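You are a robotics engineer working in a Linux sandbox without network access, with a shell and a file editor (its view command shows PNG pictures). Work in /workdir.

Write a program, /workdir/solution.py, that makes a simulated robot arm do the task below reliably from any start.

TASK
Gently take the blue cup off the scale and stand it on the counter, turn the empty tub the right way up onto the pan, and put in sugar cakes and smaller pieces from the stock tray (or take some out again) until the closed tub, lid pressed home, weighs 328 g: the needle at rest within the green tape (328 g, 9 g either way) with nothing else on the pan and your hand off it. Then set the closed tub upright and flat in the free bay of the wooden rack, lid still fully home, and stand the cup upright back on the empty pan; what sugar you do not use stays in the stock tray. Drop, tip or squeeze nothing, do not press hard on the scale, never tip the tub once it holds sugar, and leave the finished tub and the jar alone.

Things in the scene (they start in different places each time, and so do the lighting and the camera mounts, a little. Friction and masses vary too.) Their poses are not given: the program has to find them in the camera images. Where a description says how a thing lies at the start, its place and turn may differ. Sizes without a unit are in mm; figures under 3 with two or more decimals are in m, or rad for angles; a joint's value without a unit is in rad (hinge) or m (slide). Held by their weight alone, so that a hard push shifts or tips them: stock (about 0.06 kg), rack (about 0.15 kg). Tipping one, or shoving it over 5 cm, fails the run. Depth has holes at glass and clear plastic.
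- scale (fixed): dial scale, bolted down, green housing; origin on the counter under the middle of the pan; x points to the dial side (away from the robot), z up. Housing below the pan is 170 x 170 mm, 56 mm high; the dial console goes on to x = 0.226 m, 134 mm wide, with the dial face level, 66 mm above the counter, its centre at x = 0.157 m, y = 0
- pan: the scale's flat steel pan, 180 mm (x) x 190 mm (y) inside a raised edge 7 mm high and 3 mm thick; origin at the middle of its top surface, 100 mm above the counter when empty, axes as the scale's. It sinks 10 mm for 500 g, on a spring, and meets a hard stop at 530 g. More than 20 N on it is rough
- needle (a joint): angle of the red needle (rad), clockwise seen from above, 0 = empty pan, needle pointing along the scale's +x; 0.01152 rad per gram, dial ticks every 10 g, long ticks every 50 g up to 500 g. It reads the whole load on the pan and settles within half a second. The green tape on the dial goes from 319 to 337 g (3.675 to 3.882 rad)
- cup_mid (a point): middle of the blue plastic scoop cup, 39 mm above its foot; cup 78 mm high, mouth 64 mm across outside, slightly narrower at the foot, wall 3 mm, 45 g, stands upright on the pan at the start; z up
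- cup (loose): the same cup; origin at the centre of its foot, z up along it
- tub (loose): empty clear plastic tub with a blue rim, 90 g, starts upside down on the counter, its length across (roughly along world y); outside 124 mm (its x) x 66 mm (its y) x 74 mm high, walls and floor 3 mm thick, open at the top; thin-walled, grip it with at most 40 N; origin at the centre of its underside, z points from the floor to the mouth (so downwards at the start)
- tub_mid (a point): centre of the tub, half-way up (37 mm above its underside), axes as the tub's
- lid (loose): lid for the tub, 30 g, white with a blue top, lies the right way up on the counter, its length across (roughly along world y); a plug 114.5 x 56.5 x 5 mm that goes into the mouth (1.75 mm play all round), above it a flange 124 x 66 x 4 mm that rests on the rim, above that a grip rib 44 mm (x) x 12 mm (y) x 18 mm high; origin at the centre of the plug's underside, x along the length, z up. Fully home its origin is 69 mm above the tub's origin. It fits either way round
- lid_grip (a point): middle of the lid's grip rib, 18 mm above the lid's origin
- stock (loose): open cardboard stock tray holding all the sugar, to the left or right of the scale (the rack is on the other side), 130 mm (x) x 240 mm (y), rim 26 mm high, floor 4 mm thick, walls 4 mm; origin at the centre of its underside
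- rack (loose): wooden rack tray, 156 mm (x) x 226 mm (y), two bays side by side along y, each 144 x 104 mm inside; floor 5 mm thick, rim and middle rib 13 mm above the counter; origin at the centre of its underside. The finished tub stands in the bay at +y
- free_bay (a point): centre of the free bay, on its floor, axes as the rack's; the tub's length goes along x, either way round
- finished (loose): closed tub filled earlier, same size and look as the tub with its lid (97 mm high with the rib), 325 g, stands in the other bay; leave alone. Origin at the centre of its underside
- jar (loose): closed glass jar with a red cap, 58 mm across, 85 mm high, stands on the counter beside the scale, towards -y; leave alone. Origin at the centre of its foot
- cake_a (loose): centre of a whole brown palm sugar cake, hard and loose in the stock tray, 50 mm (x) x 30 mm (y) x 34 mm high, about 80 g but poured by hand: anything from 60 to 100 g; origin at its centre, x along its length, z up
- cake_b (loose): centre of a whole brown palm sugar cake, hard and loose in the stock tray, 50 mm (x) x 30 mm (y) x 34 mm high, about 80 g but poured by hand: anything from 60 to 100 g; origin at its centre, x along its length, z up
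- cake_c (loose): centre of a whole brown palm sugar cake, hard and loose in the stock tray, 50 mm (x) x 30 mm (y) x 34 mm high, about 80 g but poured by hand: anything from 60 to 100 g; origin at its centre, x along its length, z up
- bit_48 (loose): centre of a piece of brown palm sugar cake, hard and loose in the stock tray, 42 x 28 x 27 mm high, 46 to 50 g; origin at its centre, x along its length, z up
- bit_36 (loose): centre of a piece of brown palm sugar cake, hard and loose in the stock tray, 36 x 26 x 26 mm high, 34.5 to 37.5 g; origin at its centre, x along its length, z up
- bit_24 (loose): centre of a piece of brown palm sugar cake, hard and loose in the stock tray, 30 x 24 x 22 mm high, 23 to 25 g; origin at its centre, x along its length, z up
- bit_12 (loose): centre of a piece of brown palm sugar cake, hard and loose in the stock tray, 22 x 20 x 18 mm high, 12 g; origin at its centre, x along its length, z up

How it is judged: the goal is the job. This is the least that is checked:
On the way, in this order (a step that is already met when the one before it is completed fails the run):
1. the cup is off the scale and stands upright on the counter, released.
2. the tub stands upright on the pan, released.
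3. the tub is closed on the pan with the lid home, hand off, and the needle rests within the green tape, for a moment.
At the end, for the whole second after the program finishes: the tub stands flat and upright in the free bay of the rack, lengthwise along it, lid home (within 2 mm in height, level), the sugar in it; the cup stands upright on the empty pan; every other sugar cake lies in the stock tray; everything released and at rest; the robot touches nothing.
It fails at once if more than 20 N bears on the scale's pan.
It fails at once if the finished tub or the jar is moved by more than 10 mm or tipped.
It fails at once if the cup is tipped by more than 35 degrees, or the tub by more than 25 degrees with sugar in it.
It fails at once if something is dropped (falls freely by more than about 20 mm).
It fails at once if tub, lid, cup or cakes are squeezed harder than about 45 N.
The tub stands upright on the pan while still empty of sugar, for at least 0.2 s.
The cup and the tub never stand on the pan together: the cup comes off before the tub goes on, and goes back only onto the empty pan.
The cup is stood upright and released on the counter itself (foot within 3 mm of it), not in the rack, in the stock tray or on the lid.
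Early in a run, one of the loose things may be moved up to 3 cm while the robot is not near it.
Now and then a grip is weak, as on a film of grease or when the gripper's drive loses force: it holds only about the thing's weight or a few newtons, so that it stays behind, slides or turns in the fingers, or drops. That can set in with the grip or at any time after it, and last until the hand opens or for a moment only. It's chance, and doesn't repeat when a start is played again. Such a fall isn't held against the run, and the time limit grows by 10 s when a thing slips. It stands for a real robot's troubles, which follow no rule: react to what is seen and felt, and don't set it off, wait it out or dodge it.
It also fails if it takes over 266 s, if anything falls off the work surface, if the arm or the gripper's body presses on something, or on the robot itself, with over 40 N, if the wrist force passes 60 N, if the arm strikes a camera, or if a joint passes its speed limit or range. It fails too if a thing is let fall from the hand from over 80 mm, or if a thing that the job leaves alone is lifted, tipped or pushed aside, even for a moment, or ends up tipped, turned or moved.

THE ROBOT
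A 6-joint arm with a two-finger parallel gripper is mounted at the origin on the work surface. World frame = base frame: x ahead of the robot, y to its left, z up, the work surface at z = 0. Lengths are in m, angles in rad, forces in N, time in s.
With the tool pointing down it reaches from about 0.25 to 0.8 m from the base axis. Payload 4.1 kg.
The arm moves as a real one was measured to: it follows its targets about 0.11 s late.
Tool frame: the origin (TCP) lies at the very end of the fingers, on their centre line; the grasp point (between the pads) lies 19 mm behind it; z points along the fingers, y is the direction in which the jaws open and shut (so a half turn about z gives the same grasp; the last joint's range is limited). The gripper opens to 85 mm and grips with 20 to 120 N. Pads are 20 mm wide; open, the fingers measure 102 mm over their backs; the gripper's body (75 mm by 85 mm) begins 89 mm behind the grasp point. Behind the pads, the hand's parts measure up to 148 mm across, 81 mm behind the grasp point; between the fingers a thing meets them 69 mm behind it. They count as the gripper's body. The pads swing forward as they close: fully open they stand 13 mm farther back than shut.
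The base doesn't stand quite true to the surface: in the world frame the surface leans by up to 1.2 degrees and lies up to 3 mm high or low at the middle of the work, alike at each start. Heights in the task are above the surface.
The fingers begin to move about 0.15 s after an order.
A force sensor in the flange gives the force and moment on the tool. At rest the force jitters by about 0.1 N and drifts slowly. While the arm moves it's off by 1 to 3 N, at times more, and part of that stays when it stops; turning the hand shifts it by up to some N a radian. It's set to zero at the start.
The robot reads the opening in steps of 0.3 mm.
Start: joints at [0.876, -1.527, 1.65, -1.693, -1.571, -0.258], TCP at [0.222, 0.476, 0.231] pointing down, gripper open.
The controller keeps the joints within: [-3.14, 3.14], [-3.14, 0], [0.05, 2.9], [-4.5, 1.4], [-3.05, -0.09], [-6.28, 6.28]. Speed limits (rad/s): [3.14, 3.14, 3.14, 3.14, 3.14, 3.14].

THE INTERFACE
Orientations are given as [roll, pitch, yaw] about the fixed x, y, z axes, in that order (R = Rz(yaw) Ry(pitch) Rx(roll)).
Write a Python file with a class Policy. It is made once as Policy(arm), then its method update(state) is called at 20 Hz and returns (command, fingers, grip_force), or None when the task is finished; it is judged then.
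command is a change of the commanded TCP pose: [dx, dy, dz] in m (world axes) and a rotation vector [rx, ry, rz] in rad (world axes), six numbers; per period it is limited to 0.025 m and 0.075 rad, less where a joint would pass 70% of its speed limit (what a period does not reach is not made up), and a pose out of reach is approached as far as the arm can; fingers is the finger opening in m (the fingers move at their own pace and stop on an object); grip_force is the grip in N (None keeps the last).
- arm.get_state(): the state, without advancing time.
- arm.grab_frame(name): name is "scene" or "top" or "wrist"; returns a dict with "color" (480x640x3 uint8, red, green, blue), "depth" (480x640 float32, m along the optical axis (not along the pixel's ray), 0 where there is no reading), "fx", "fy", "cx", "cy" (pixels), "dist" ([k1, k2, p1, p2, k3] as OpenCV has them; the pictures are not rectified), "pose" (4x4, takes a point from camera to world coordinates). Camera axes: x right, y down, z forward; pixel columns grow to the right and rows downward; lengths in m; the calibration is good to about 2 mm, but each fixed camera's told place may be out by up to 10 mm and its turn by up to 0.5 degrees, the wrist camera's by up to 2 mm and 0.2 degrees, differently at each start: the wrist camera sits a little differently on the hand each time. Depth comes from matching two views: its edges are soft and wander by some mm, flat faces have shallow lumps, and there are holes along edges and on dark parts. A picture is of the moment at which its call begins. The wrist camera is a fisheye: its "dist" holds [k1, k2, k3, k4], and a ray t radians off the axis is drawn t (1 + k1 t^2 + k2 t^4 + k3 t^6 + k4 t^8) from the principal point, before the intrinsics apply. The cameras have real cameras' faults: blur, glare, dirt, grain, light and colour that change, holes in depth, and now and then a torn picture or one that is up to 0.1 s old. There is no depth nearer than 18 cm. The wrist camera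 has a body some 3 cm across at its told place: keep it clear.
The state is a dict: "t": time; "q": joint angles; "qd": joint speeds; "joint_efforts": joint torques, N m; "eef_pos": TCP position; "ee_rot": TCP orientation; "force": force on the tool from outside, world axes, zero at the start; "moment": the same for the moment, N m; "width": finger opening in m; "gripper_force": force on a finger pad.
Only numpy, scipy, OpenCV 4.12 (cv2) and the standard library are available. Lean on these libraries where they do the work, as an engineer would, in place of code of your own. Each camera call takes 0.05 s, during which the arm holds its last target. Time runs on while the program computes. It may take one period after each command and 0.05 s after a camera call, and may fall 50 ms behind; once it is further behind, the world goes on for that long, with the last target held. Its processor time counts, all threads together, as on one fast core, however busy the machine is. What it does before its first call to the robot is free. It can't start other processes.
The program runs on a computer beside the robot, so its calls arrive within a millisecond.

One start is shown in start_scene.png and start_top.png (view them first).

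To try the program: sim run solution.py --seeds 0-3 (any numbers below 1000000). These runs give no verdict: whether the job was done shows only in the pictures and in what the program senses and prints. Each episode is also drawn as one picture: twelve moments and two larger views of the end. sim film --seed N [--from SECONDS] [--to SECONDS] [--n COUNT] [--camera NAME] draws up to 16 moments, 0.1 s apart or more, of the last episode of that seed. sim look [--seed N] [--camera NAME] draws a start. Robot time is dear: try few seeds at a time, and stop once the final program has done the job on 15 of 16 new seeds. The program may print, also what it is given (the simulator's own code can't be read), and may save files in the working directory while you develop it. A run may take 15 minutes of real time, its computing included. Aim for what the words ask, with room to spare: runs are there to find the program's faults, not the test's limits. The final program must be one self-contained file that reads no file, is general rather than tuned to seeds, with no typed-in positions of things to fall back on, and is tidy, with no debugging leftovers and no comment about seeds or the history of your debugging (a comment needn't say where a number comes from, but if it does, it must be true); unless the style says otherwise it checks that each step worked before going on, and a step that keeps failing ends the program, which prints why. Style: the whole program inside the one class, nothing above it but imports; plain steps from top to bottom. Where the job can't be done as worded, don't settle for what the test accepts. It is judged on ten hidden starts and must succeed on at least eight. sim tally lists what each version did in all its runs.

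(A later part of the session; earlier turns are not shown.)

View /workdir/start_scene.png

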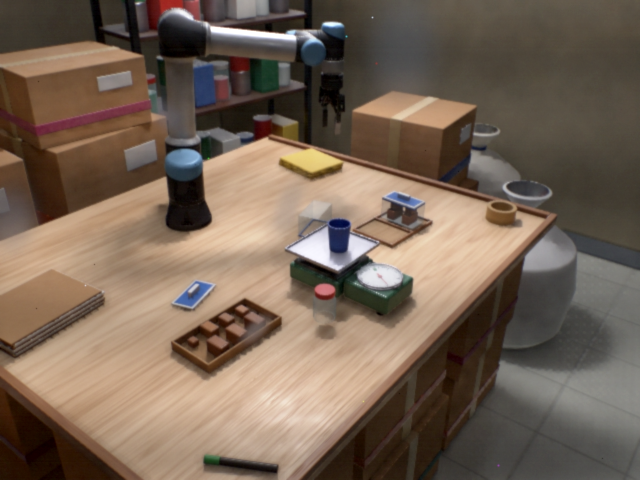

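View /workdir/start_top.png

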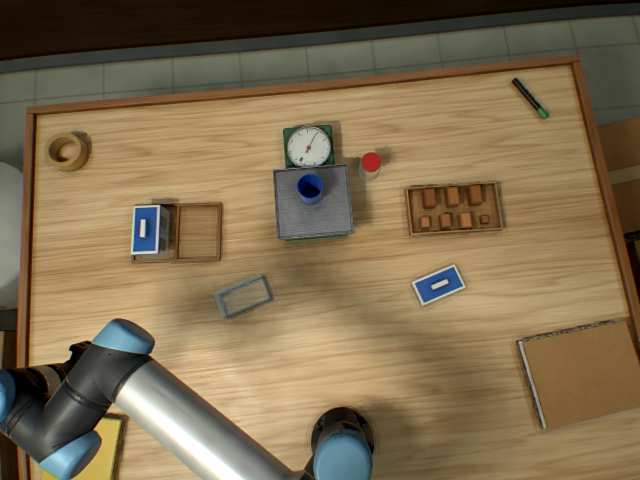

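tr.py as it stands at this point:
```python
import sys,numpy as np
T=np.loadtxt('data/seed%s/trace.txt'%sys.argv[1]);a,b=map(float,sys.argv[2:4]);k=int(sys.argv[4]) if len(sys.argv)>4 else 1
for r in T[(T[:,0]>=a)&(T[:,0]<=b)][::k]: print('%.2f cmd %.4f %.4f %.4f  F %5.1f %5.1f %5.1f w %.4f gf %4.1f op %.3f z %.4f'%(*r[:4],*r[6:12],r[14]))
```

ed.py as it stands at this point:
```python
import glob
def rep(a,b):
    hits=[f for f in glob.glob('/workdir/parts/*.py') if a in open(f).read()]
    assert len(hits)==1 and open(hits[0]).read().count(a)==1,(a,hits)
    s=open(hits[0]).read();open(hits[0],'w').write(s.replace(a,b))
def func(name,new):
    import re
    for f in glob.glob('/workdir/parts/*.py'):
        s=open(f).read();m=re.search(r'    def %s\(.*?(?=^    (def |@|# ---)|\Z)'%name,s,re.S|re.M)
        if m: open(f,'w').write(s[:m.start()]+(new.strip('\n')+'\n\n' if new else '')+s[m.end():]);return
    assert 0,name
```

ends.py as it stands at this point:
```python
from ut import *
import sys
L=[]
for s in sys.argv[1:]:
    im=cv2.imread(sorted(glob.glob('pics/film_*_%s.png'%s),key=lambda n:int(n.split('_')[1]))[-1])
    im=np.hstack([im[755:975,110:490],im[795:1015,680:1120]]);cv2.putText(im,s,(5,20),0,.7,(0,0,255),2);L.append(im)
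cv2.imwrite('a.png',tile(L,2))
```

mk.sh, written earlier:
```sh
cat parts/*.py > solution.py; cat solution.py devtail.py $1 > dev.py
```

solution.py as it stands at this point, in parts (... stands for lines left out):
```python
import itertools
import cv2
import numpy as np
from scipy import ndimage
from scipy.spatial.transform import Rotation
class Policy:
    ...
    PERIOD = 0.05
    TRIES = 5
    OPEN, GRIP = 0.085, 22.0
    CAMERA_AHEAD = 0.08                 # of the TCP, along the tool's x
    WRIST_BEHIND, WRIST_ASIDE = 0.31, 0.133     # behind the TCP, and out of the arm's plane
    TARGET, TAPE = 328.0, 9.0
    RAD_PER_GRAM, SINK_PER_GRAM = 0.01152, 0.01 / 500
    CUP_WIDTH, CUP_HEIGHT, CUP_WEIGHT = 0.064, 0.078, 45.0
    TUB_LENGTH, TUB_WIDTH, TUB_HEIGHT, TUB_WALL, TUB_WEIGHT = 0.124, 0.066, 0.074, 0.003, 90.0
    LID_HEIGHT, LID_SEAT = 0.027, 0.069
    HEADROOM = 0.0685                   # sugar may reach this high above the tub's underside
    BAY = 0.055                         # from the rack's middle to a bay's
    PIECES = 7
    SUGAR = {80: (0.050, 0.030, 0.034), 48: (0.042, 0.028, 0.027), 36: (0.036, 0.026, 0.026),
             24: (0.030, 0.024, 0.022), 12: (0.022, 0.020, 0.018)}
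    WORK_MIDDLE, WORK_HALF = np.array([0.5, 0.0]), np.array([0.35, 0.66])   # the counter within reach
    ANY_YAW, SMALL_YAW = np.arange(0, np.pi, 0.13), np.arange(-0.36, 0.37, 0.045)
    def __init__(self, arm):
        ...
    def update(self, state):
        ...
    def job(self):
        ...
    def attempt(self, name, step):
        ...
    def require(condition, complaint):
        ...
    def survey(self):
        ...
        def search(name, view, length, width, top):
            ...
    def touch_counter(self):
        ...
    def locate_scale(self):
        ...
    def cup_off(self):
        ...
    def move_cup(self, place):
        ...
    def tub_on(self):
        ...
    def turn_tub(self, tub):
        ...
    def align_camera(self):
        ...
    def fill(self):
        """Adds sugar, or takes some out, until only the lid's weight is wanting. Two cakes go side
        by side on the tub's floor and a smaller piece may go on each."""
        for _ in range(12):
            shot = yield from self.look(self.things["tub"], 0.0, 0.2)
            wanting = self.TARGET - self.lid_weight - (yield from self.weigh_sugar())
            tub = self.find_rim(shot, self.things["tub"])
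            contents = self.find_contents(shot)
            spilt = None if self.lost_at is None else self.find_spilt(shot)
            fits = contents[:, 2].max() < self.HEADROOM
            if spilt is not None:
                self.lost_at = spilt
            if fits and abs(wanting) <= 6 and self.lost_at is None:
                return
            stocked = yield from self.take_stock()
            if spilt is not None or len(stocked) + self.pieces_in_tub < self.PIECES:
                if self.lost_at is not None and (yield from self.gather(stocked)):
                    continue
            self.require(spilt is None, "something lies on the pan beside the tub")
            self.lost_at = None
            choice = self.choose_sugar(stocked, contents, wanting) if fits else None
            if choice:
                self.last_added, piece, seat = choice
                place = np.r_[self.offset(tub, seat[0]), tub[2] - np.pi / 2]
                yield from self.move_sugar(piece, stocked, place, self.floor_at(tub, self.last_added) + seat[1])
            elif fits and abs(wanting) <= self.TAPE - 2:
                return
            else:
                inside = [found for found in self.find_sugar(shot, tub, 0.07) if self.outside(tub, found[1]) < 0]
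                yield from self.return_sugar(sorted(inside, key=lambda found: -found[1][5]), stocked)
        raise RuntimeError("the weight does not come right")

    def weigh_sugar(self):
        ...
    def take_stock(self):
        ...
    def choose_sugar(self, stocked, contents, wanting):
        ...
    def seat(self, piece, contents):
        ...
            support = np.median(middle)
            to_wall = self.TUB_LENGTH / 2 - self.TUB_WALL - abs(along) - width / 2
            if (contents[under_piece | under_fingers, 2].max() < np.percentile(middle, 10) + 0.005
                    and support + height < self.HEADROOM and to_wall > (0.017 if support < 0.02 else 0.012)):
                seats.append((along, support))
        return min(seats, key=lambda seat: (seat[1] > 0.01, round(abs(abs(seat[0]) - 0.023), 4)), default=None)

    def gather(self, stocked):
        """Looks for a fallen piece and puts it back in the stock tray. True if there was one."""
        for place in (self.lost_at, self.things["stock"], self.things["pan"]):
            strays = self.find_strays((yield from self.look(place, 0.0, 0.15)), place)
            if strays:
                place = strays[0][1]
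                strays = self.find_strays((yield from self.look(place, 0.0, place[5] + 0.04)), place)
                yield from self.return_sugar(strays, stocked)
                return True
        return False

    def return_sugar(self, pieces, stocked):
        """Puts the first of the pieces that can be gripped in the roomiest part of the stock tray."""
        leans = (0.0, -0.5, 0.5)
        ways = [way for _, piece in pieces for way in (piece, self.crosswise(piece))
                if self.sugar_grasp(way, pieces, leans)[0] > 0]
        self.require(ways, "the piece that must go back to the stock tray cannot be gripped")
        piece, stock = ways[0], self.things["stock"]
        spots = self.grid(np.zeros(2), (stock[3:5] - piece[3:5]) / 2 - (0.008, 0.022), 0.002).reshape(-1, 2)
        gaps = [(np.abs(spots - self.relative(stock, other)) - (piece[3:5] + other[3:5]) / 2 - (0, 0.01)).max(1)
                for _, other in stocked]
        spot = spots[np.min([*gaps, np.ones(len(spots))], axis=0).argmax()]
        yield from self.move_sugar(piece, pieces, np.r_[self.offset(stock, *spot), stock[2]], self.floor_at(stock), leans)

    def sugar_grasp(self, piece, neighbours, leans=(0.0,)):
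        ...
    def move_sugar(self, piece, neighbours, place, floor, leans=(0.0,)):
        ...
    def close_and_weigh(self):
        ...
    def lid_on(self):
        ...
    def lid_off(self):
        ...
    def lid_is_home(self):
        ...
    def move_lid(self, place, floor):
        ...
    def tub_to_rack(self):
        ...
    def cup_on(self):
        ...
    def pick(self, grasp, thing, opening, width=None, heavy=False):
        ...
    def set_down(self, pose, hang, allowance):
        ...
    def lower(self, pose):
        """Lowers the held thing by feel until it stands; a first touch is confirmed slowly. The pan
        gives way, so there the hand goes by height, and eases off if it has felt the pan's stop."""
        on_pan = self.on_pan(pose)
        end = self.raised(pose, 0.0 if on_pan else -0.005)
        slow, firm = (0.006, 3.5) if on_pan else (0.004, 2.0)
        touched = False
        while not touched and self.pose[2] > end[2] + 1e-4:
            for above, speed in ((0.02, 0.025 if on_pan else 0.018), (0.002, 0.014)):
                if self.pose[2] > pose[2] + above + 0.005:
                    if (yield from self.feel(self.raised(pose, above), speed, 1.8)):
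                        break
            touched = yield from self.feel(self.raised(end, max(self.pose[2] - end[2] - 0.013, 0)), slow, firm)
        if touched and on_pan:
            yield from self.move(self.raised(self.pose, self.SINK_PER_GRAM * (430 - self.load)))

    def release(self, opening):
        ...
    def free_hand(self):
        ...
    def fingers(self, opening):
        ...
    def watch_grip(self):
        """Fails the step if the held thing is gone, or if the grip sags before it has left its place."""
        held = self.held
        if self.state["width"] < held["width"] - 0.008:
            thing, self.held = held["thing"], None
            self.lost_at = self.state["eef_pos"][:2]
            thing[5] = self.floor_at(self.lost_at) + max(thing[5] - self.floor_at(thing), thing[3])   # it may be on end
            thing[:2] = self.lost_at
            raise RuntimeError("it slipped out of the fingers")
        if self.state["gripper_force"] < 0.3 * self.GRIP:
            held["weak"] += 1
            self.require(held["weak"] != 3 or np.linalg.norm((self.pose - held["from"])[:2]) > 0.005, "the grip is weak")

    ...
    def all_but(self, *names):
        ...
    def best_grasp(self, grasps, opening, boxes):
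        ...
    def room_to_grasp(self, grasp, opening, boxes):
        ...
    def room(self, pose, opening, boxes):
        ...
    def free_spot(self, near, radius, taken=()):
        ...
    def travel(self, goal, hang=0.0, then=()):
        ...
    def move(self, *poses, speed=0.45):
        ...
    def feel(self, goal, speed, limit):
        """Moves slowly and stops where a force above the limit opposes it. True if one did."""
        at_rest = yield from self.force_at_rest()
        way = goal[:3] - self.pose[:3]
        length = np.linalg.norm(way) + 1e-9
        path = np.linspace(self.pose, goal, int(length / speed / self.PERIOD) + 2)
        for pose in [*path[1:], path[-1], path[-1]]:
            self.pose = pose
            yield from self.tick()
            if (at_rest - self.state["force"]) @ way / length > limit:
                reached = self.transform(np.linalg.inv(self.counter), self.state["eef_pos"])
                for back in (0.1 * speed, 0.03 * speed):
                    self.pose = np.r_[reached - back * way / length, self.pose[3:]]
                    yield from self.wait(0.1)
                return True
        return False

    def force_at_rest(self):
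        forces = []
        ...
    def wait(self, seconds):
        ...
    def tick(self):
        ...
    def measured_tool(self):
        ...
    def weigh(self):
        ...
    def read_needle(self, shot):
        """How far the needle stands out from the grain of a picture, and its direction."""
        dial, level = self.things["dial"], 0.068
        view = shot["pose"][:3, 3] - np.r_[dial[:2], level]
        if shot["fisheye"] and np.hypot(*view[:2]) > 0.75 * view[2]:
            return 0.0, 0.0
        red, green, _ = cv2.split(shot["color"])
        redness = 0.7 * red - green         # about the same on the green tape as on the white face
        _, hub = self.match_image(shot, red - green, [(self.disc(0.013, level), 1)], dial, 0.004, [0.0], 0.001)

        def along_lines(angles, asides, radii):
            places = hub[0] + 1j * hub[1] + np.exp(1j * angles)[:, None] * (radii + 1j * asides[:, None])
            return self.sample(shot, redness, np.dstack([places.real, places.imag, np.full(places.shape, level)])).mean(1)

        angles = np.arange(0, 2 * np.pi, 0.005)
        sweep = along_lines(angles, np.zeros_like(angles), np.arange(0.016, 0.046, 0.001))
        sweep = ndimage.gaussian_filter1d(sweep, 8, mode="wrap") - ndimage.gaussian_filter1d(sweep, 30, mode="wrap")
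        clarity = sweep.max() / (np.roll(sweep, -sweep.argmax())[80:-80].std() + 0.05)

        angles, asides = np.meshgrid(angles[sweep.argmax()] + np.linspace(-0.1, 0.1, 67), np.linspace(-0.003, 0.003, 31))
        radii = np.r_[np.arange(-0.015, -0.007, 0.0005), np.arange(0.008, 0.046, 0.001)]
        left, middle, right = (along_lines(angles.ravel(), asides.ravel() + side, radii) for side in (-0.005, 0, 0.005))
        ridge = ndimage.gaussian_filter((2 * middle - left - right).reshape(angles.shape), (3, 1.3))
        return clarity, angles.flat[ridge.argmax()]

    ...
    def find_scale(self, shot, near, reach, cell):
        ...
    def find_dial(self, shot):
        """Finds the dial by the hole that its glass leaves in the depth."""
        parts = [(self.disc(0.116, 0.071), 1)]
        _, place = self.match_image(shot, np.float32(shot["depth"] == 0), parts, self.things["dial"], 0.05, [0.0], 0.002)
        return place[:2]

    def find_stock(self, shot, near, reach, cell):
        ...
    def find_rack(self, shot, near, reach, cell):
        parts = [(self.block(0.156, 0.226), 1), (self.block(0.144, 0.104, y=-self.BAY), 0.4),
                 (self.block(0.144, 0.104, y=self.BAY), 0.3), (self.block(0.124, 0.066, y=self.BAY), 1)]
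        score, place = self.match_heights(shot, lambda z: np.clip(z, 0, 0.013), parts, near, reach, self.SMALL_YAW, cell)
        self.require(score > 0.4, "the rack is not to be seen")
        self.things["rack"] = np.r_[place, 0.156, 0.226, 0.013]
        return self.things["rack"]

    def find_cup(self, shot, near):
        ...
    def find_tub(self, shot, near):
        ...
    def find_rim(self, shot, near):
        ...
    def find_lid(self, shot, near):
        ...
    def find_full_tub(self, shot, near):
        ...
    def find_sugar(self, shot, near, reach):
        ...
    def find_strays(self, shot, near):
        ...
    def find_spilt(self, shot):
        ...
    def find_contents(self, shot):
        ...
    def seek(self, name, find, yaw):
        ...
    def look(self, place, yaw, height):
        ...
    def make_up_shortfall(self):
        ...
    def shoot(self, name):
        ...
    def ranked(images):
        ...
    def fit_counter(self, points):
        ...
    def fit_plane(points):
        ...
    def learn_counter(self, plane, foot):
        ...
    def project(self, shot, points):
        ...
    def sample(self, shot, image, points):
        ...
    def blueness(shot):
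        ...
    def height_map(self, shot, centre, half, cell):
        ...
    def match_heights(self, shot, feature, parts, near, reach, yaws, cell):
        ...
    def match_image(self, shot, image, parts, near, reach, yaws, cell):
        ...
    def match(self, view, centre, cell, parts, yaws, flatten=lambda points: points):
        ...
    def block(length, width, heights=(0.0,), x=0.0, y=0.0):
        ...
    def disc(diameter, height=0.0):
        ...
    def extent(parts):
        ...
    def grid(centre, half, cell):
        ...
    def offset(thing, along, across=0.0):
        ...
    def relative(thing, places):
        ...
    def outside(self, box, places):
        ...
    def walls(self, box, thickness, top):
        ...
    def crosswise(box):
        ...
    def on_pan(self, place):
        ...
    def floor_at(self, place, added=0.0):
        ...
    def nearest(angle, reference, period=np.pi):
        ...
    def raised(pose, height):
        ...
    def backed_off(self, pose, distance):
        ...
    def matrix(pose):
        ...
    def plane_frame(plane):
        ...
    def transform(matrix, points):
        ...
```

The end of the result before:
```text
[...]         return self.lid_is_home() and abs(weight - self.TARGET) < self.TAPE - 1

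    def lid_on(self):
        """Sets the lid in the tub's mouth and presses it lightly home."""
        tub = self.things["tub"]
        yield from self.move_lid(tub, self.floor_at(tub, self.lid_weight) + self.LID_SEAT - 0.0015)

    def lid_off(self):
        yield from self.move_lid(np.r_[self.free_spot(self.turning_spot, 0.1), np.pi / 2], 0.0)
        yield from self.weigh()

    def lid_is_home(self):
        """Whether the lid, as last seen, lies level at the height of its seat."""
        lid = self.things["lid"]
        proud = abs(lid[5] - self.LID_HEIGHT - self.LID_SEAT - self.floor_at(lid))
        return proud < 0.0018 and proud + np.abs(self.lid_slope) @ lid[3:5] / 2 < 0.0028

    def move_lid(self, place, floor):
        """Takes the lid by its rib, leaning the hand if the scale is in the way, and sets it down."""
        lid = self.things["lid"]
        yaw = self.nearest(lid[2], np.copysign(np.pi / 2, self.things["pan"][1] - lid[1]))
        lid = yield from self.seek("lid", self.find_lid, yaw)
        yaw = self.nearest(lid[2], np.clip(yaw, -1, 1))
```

```bash
cd /workdir; python3 tr.py 13 69.7 70.4; echo; python3 tr.py 13 141.3 144.4 2
```

```text
69.74 cmd 0.5049 -0.3386 0.0195  F   2.8   2.2   1.1 w 0.0419 gf  0.0 op 0.015 z 0.0184
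69.79 cmd 0.5049 -0.3386 0.0195  F   2.6   2.3   1.1 w 0.0419 gf  0.0 op 0.015 z 0.0184
69.84 cmd 0.5049 -0.3386 0.0195  F   2.8   2.5   1.1 w 0.0419 gf  0.0 op 0.015 z 0.0184
69.89 cmd 0.5049 -0.3386 0.0195  F   2.6   2.2   0.9 w 0.0419 gf  0.0 op 0.015 z 0.0184
69.94 cmd 0.5049 -0.3386 0.0195  F   2.7   2.3   1.0 w 0.0360 gf  0.0 op 0.015 z 0.0184
69.99 cmd 0.5049 -0.3386 0.0195  F  -1.5   4.7  20.8 w 0.0288 gf 19.4 op 0.015 z 0.0184
70.04 cmd 0.5049 -0.3386 0.0195  F   2.2   2.1   3.5 w 0.0285 gf 22.7 op 0.015 z 0.0186
70.09 cmd 0.5049 -0.3386 0.0207  F   2.1   2.2   3.3 w 0.0285 gf 22.7 op 0.015 z 0.0186
70.14 cmd 0.5049 -0.3386 0.0235  F   2.7   1.3   1.7 w 0.0285 gf 22.6 op 0.015 z 0.0186
70.19 cmd 0.5049 -0.3386 0.0266  F   2.2   2.3  -0.8 w 0.0285 gf 22.4 op 0.015 z 0.0188
70.24 cmd 0.5049 -0.3386 0.0284  F   2.8   2.2  -1.3 w 0.0285 gf 22.4 op 0.015 z 0.0201
70.29 cmd 0.5049 -0.3386 0.0285  F   2.0   2.1   0.2 w 0.0298 gf  3.5 op 0.015 z 0.0224
70.34 cmd 0.5049 -0.3386 0.0285  F   2.2   2.5  -0.3 w 0.0280 gf 29.5 op 0.015 z 0.0247
70.39 cmd 0.5049 -0.3386 0.0285  F   1.9   2.1   0.1 w 0.0280 gf 29.5 op 0.015 z 0.0263

141.31 cmd 0.5190 -0.0359 0.1234  F   1.1  -0.7   0.9 w 0.0650 gf 30.9 op 0.051 z 0.1202
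141.41 cmd 0.5190 -0.0359 0.1245  F   1.0  -1.1   0.5 w 0.0650 gf 30.9 op 0.051 z 0.1202
141.51 cmd 0.5190 -0.0359 0.1305  F   1.8  -0.8  -0.4 w 0.0650 gf 30.8 op 0.051 z 0.1207
141.61 cmd 0.5190 -0.0359 0.1324  F  -0.0  -1.3   0.3 w 0.0660 gf  1.9 op 0.051 z 0.1243
141.71 cmd 0.5190 -0.0359 0.1324  F  -1.5  -0.6  -0.4 w 0.0660 gf  1.5 op 0.051 z 0.1281
141.81 cmd 0.5190 -0.0359 0.1324  F  -0.1   0.1  -0.3 w 0.0648 gf 35.4 op 0.051 z 0.1290
141.91 cmd 0.5190 -0.0359 0.1324  F   0.4  -0.5  -0.7 w 0.0648 gf 35.2 op 0.051 z 0.1292
142.01 cmd 0.5190 -0.0359 0.1311  F   0.5  -0.5  -0.5 w 0.0648 gf 35.2 op 0.051 z 0.1292
142.11 cmd 0.5190 -0.0359 0.1298  F   0.4  -0.8   0.3 w 0.0648 gf 35.2 op 0.051 z 0.1285
142.21 cmd 0.5190 -0.0359 0.1285  F  -0.2  -0.5   0.9 w 0.0648 gf 35.3 op 0.051 z 0.1274
142.31 cmd 0.5190 -0.0359 0.1313  F   0.5  -0.6   0.8 w 0.0648 gf 35.3 op 0.051 z 0.1262
142.41 cmd 0.5190 -0.0359 0.1303  F  -1.2  -0.1   0.8 w 0.0648 gf 35.3 op 0.051 z 0.1274
142.51 cmd 0.5190 -0.0359 0.1303  F  -0.0  -0.1  -0.0 w 0.0648 gf 35.3 op 0.051 z 0.1274
142.61 cmd 0.5190 -0.0359 0.1303  F  -0.4  -0.0  -0.2 w 0.0648 gf 35.3 op 0.051 z 0.1272
142.71 cmd 0.5190 -0.0359 0.1300  F  -0.2  -0.0  -0.1 w 0.0648 gf 35.3 op 0.051 z 0.1272
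142.81 cmd 0.5190 -0.0359 0.1295  F  -0.5   0.2   0.1 w 0.0648 gf 35.3 op 0.051 z 0.1271
142.91 cmd 0.5190 -0.0359 0.1289  F  -0.7   0.2   0.8 w 0.0648 gf 35.3 op 0.051 z 0.1267
143.01 cmd 0.5190 -0.0359 0.1283  F  -0.9   0.5   1.4 w 0.0648 gf 35.3 op 0.051 z 0.1261
143.11 cmd 0.5190 -0.0359 0.1277  F  -0.6   0.3   1.6 w 0.0648 gf 35.3 op 0.051 z 0.1255
143.21 cmd 0.5190 -0.0359 0.1271  F  -0.6  -0.5   3.3 w 0.0648 gf 35.6 op 0.051 z 0.1250
143.31 cmd 0.5190 -0.0359 0.1286  F  -3.6   1.0  10.6 w 0.0648 gf 36.4 op 0.051 z 0.1248
143.41 cmd 0.5190 -0.0359 0.1282  F  -0.8   0.1   0.8 w 0.0648 gf 35.4 op 0.051 z 0.1252
143.51 cmd 0.5190 -0.0359 0.1299  F   0.1   0.1   0.3 w 0.0648 gf 35.4 op 0.051 z 0.1252
143.61 cmd 0.5190 -0.0359 0.1301  F  -0.9  -0.0   0.4 w 0.0648 gf 35.3 op 0.051 z 0.1259
143.71 cmd 0.5190 -0.0359 0.1301  F  -1.0  -0.4   1.2 w 0.0648 gf 35.3 op 0.051 z 0.1268
143.81 cmd 0.5190 -0.0359 0.1301  F  -1.0  -0.1   1.0 w 0.0648 gf 35.3 op 0.077 z 0.1270
143.91 cmd 0.5190 -0.0359 0.1301  F  -0.9  -0.5   1.1 w 0.0648 gf 35.3 op 0.077 z 0.1270
144.01 cmd 0.5190 -0.0359 0.1301  F   0.2  -0.7   0.1 w 0.0707 gf  0.0 op 0.077 z 0.1270
144.11 cmd 0.5190 -0.0359 0.1364  F   0.2  -0.7  -0.5 w 0.0768 gf  0.0 op 0.077 z 0.1270
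144.21 cmd 0.5190 -0.0359 0.1523  F   0.7  -0.7  -1.8 w 0.0768 gf  0.0 op 0.077 z 0.1298
144.31 cmd 0.5190 -0.0359 0.1707  F   1.2  -0.7  -1.8 w 0.0768 gf  0.0 op 0.077 z 0.1408
```

```bash
cd /workdir; python3 - <<'E'
from ed import *
rep('''        slow, firm = (0.006, 3.5) if on_pan else (0.004, 2.0)
''','')
rep('0)), slow, firm)','0)), 0.004, 2.0)')
rep('self.SINK_PER_GRAM * (430 - self.load)','self.SINK_PER_GRAM * min(430 - self.load, 200)')
rep("and eases off if it has felt the pan's stop.","and eases off if it has felt the spring.")
rep('''            spilt = None if self.lost_at is None else self.find_spilt(shot)
            fits = contents[:, 2].max() < self.HEADROOM
            if spilt is not None:
                self.lost_at = spilt
''','''            fits = contents[:, 2].max() < self.HEADROOM
''')
rep('''            if spilt is not None or len(stocked) + self.pieces_in_tub < self.PIECES:
                if self.lost_at is not None and (yield from self.gather(stocked)):
                    continue
            self.require(spilt is None, "something lies on the pan beside the tub")
''','''            if self.lost_at is not None and (yield from self.gather(stocked, self.find_spilt(shot))):
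                continue
''')
rep('''    def gather(self, stocked):
        """Looks for a fallen piece and puts it back in the stock tray. True if there was one."""
        for place in (self.lost_at, self''','''    def gather(self, stocked, spilt):
        """Looks for a piece that is missing or spilt on the pan, and puts it back in the stock tray.
        True if there was one."""
        if spilt is None and len(stocked) + self.pieces_in_tub >= self.PIECES:
            return False
        for place in (self.lost_at if spilt is None else spilt, self''')
rep('''                return True
        return False

    def return_sugar''','''                return True
        self.require(spilt is None, "something lies on the pan beside the tub")
        print("A piece of sugar is not to be seen; it may lie askew in the stock tray.")
        return False

    def return_sugar''')
rep('''        yield from self.move_sugar(piece, pieces, np.r_[self.offset(stock, *spot), stock[2]], self.floor_at(stock), leans)
''','''        place = np.r_[self.offset(stock, *spot), stock[2]]
        yield from self.move_sugar(piece, pieces, place, self.floor_at(stock), leans)
''')
rep('''            self.require(held["weak"] != 3 or np.linalg.norm((self.pose - held["from"])[:2]) > 0.005, "the grip is weak")
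''','''            under_way = np.linalg.norm((self.pose - held["from"])[:2]) > 0.005
            self.require(held["weak"] != 3 or under_way, "the grip is weak")
''')
rep('''            return self.sample(shot, redness, np.dstack([places.real, places.imag, np.full(places.shape, level)])).mean(1)
''','''            points = np.dstack([places.real, places.imag, np.full(places.shape, level)])
            return self.sample(shot, redness, points).mean(1)
''')
rep('''        angles, asides = np.meshgrid(angles[sweep.argmax()] + np.linspace''','''        rough = angles[sweep.argmax()]
        angles, asides = np.meshgrid(rough + np.linspace''')
rep('''        _, place = self.match_image(shot, np.float32(shot["depth"] == 0), parts, self''','''        hole = np.float32(shot["depth"] == 0)
        _, place = self.match_image(shot, hole, parts, self''')
rep('''np.clip(z, 0, 0.013), parts, near''','''np.clip(z, 0, 0.013), parts,
                                          near''')
E
sh mk.sh; python3 -m py_compile solution.py; awk 'length>120' solution.py; md5sum solution.py
cat > fin.sh <<'E'
for s in "$@"; do sim run solution.py --seeds $s > logs/f$s.log 2>&1 & done; wait
for s in "$@"; do grep -vE 'printed|^1 run|drawn' logs/f$s.log | sed 's/(forces.*limit)//'; done
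E
sh fin.sh 101 102 103 104; sh fin.sh 105 106 107 108; python3 ends.py 101 102 103 104 105 106 107 108
```

View /workdir/a.png

```text
54015ec74e2ce6ef204d6b65f2e40c1f  solution.py
seed 101: ran (192.64 s, 1.69 s of it while the program computed)
  peaks : {'wrist_N': 7.48, 'joint_speed': 0.49}
    136 s, trying to close and weigh the tub: the grip is weak
    With the lid home the tub weighs 327.8 g.
    Done at 190 s.
seed 102: ran (175.18 s, 1.68 s of it while the program computed)
  peaks : {'wrist_N': 12.44, 'joint_speed': 0.5}
    With the lid home the tub weighs 327.3 g.
    Done at 173 s.
seed 103: ran (170.34 s, 1.39 s of it while the program computed)
  peaks : {'wrist_N': 7.59, 'joint_speed': 0.51}
    With the lid home the tub weighs 327.9 g.
    Done at 168 s.
seed 104: ran (185.1 s, 1.8 s of it while the program computed)
  peaks : {'wrist_N': 14.39, 'joint_speed': 0.5}
    With the lid home the tub weighs 328.2 g.
    Done at 183 s.
seed 105: ran (189.93 s, 1.73 s of it while the program computed)
  peaks : {'wrist_N': 9.9, 'joint_speed': 0.5}
    With the lid home the tub weighs 324.7 g.
    Done at 188 s.
seed 106: ran (175.67 s, 1.52 s of it while the program computed)
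  peaks : {'wrist_N': 16.44, 'joint_speed': 0.5}
    With the lid home the tub weighs 323.7 g.
    Done at 173 s.
seed 107: ran (192.36 s, 1.86 s of it while the program computed)
  peaks : {'wrist_N': 7.12, 'joint_speed': 0.49}
    15 s, trying to take the cup off the scale: the grip is weak
    With the lid home the tub weighs 331.9 g.
    Done at 190 s.
seed 108: ran (169.45 s, 1.6 s of it while the program computed)
  peaks : {'wrist_N': 18.72, 'joint_speed': 0.5}
    With the lid home the tub weighs 325.9 g.
    Done at 167 s.
```

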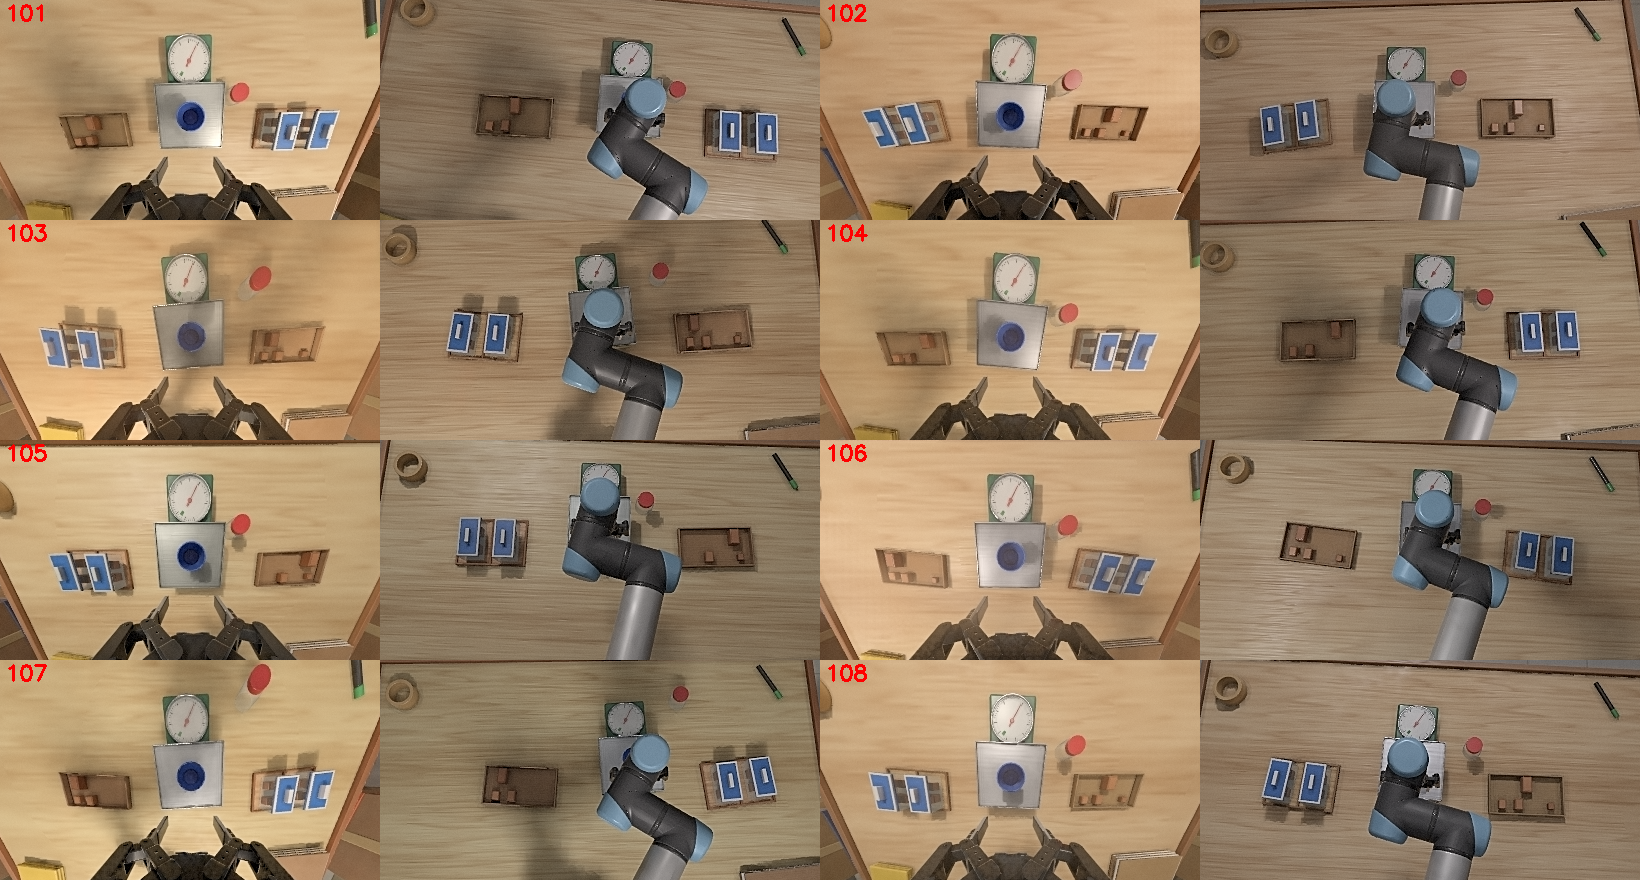

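```bash
cd /workdir; sh fin.sh 109 110 111 112; sh fin.sh 113 114 115 116; python3 ends.py 109 110 111 112 113 114 115 116; md5sum solution.py
```

View /workdir/a.png

```text
seed 109: ran (171.58 s, 1.43 s of it while the program computed)
  peaks : {'wrist_N': 16.5, 'joint_speed': 0.5}
    With the lid home the tub weighs 324.6 g.
    Done at 169 s.
seed 110: ran (179.96 s, 1.61 s of it while the program computed)
  peaks : {'wrist_N': 17.33, 'joint_speed': 0.55}
    16 s, trying to take the cup off the scale: the grip is weak
    With the lid home the tub weighs 325.3 g.
    Done at 178 s.
seed 111: ran (190.91 s, 1.66 s of it while the program computed)
  peaks : {'wrist_N': 16.61, 'joint_speed': 0.5}
    With the lid home the tub weighs 329.1 g.
    Done at 189 s.
seed 112: ran (170.42 s, 1.52 s of it while the program computed)
  peaks : {'wrist_N': 8.19, 'joint_speed': 0.5}
    With the lid home the tub weighs 323.6 g.
    Done at 168 s.
seed 113: ran (168.97 s, 1.47 s of it while the program computed)
  peaks : {'wrist_N': 9.65, 'joint_speed': 0.49}
    With the lid home the tub weighs 323.6 g.
    Done at 167 s.
seed 114: ran (210.86 s, 1.71 s of it while the program computed)
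  peaks : {'wrist_N': 13.68, 'joint_speed': 0.49}
    46 s, trying to stand the tub on the pan: the grip is weak
    With the lid not home the tub weighs 324.6 g.
    With the lid home the tub weighs 324.7 g.
    Done at 209 s.
seed 115: ran (169.48 s, 1.58 s of it while the program computed)
  peaks : {'wrist_N': 15.54, 'joint_speed': 0.5}
    With the lid home the tub weighs 324.7 g.
    Done at 167 s.
seed 116: ran (169.37 s, 1.68 s of it while the program computed)
  peaks : {'wrist_N': 15.14, 'joint_speed': 0.5}
    With the lid home the tub weighs 329.7 g.
    Done at 167 s.
54015ec74e2ce6ef204d6b65f2e40c1f  solution.py
```

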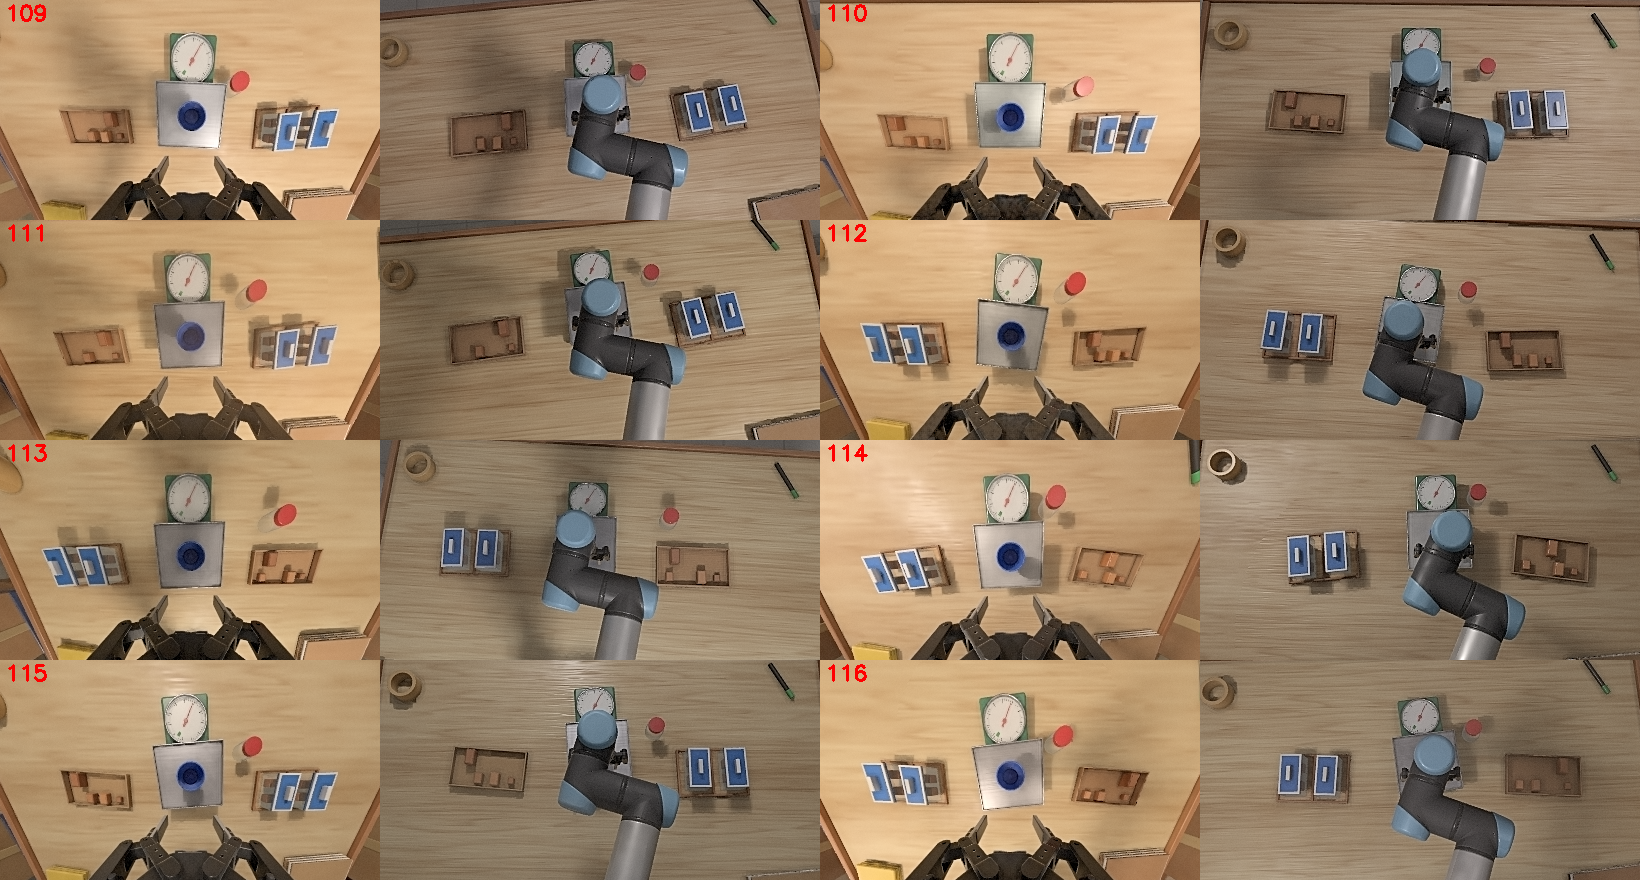

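```bash
cd /workdir; sim tally | tail -22 | cut -c1-220; f=$(sim film --seed 114 --from 124 --to 139 --n 12 --camera wrist | grep -o '/workdir.*png'); cp $f a.png; grep -nE 'open\(|pickle|seed' solution.py; rm -rf data __pycache__; wc -l solution.py
```

View /workdir/a.png

```text
versions 1-3: 13 runs
version 4, dev.py: 1 runs, on seeds 2; peak wrist force 15 N, highest fall 0 mm, largest shift of a thing to be left alone 0 mm
version 5, dev.py: 1 runs, on seeds 2; peak wrist force 13 N, highest fall 0 mm, largest shift of a thing to be left alone 0 mm
version 6, dev.py: 1 runs, on seeds 0; peak wrist force 10 N, highest fall 0 mm, largest shift of a thing to be left alone 0 mm
version 7, dev.py: 1 runs, on seeds 3; peak wrist force 42 N, highest fall 0 mm, largest shift of a thing to be left alone 0 mm
version 8, dev.py: 1 runs, on seeds 3; peak wrist force 15 N, highest fall 3 mm, largest shift of a thing to be left alone 0 mm
version 9, dev.py: 4 runs, on seeds 1,4,9,11; peak wrist force 18 N, highest fall 3 mm, largest shift of a thing to be left alone 0 mm
version 10, dev.py: 4 runs, on seeds 0,2,4,9; peak wrist force 33 N, highest fall 129 mm, largest shift of a thing to be left alone 0 mm
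version 11, dev.py: 4 runs, on seeds 0,2,4,9; peak wrist force 60 N, highest fall 90 mm, largest shift of a thing to be left alone 0 mm
version 12, dev.py: 4 runs, on seeds 0,2,4,9; peak wrist force 16 N, highest fall 150 mm, largest shift of a thing to be left alone 0 mm
version 13, dev.py: 4 runs, on seeds 5-7,10; peak wrist force 15 N, highest fall 3 mm, largest shift of a thing to be left alone 0 mm
version 14, dev.py: 4 runs, on seeds 6,8,12-13; peak wrist force 17 N, highest fall 3 mm, largest shift of a thing to be left alone 0 mm
version 15, solution.py as it stands: 16 runs, on seeds 101-116; peak wrist force 19 N, highest fall 3 mm, largest shift of a thing to be left alone 0 mm
1163 solution.py
```

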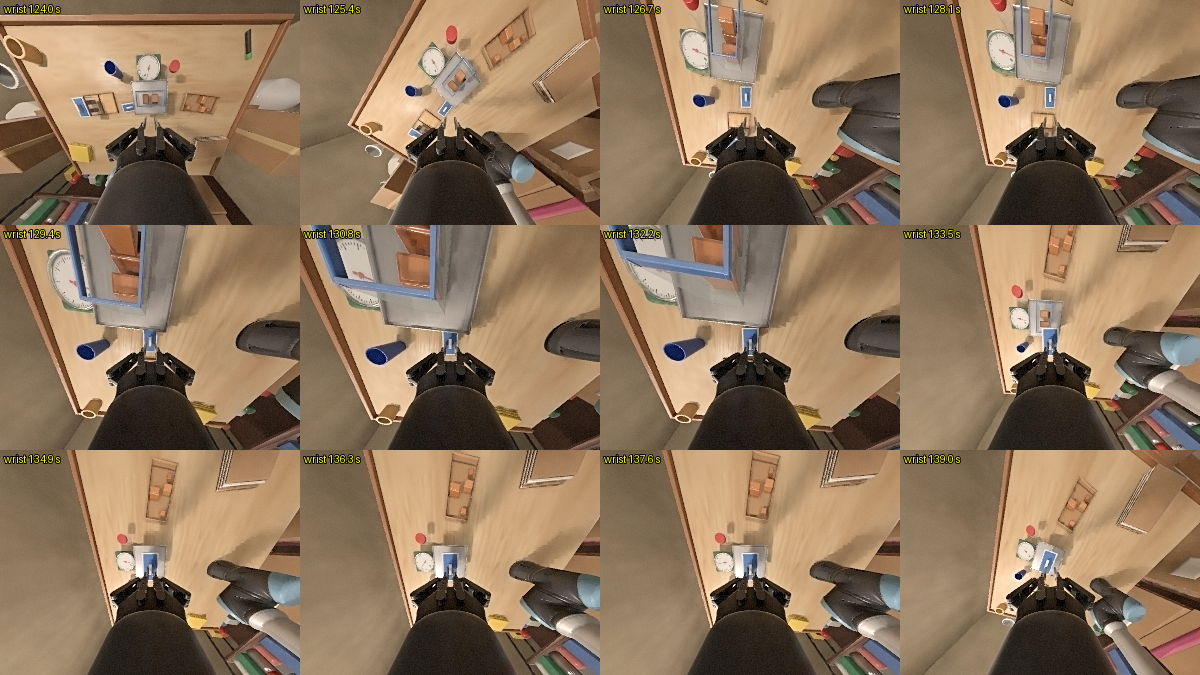

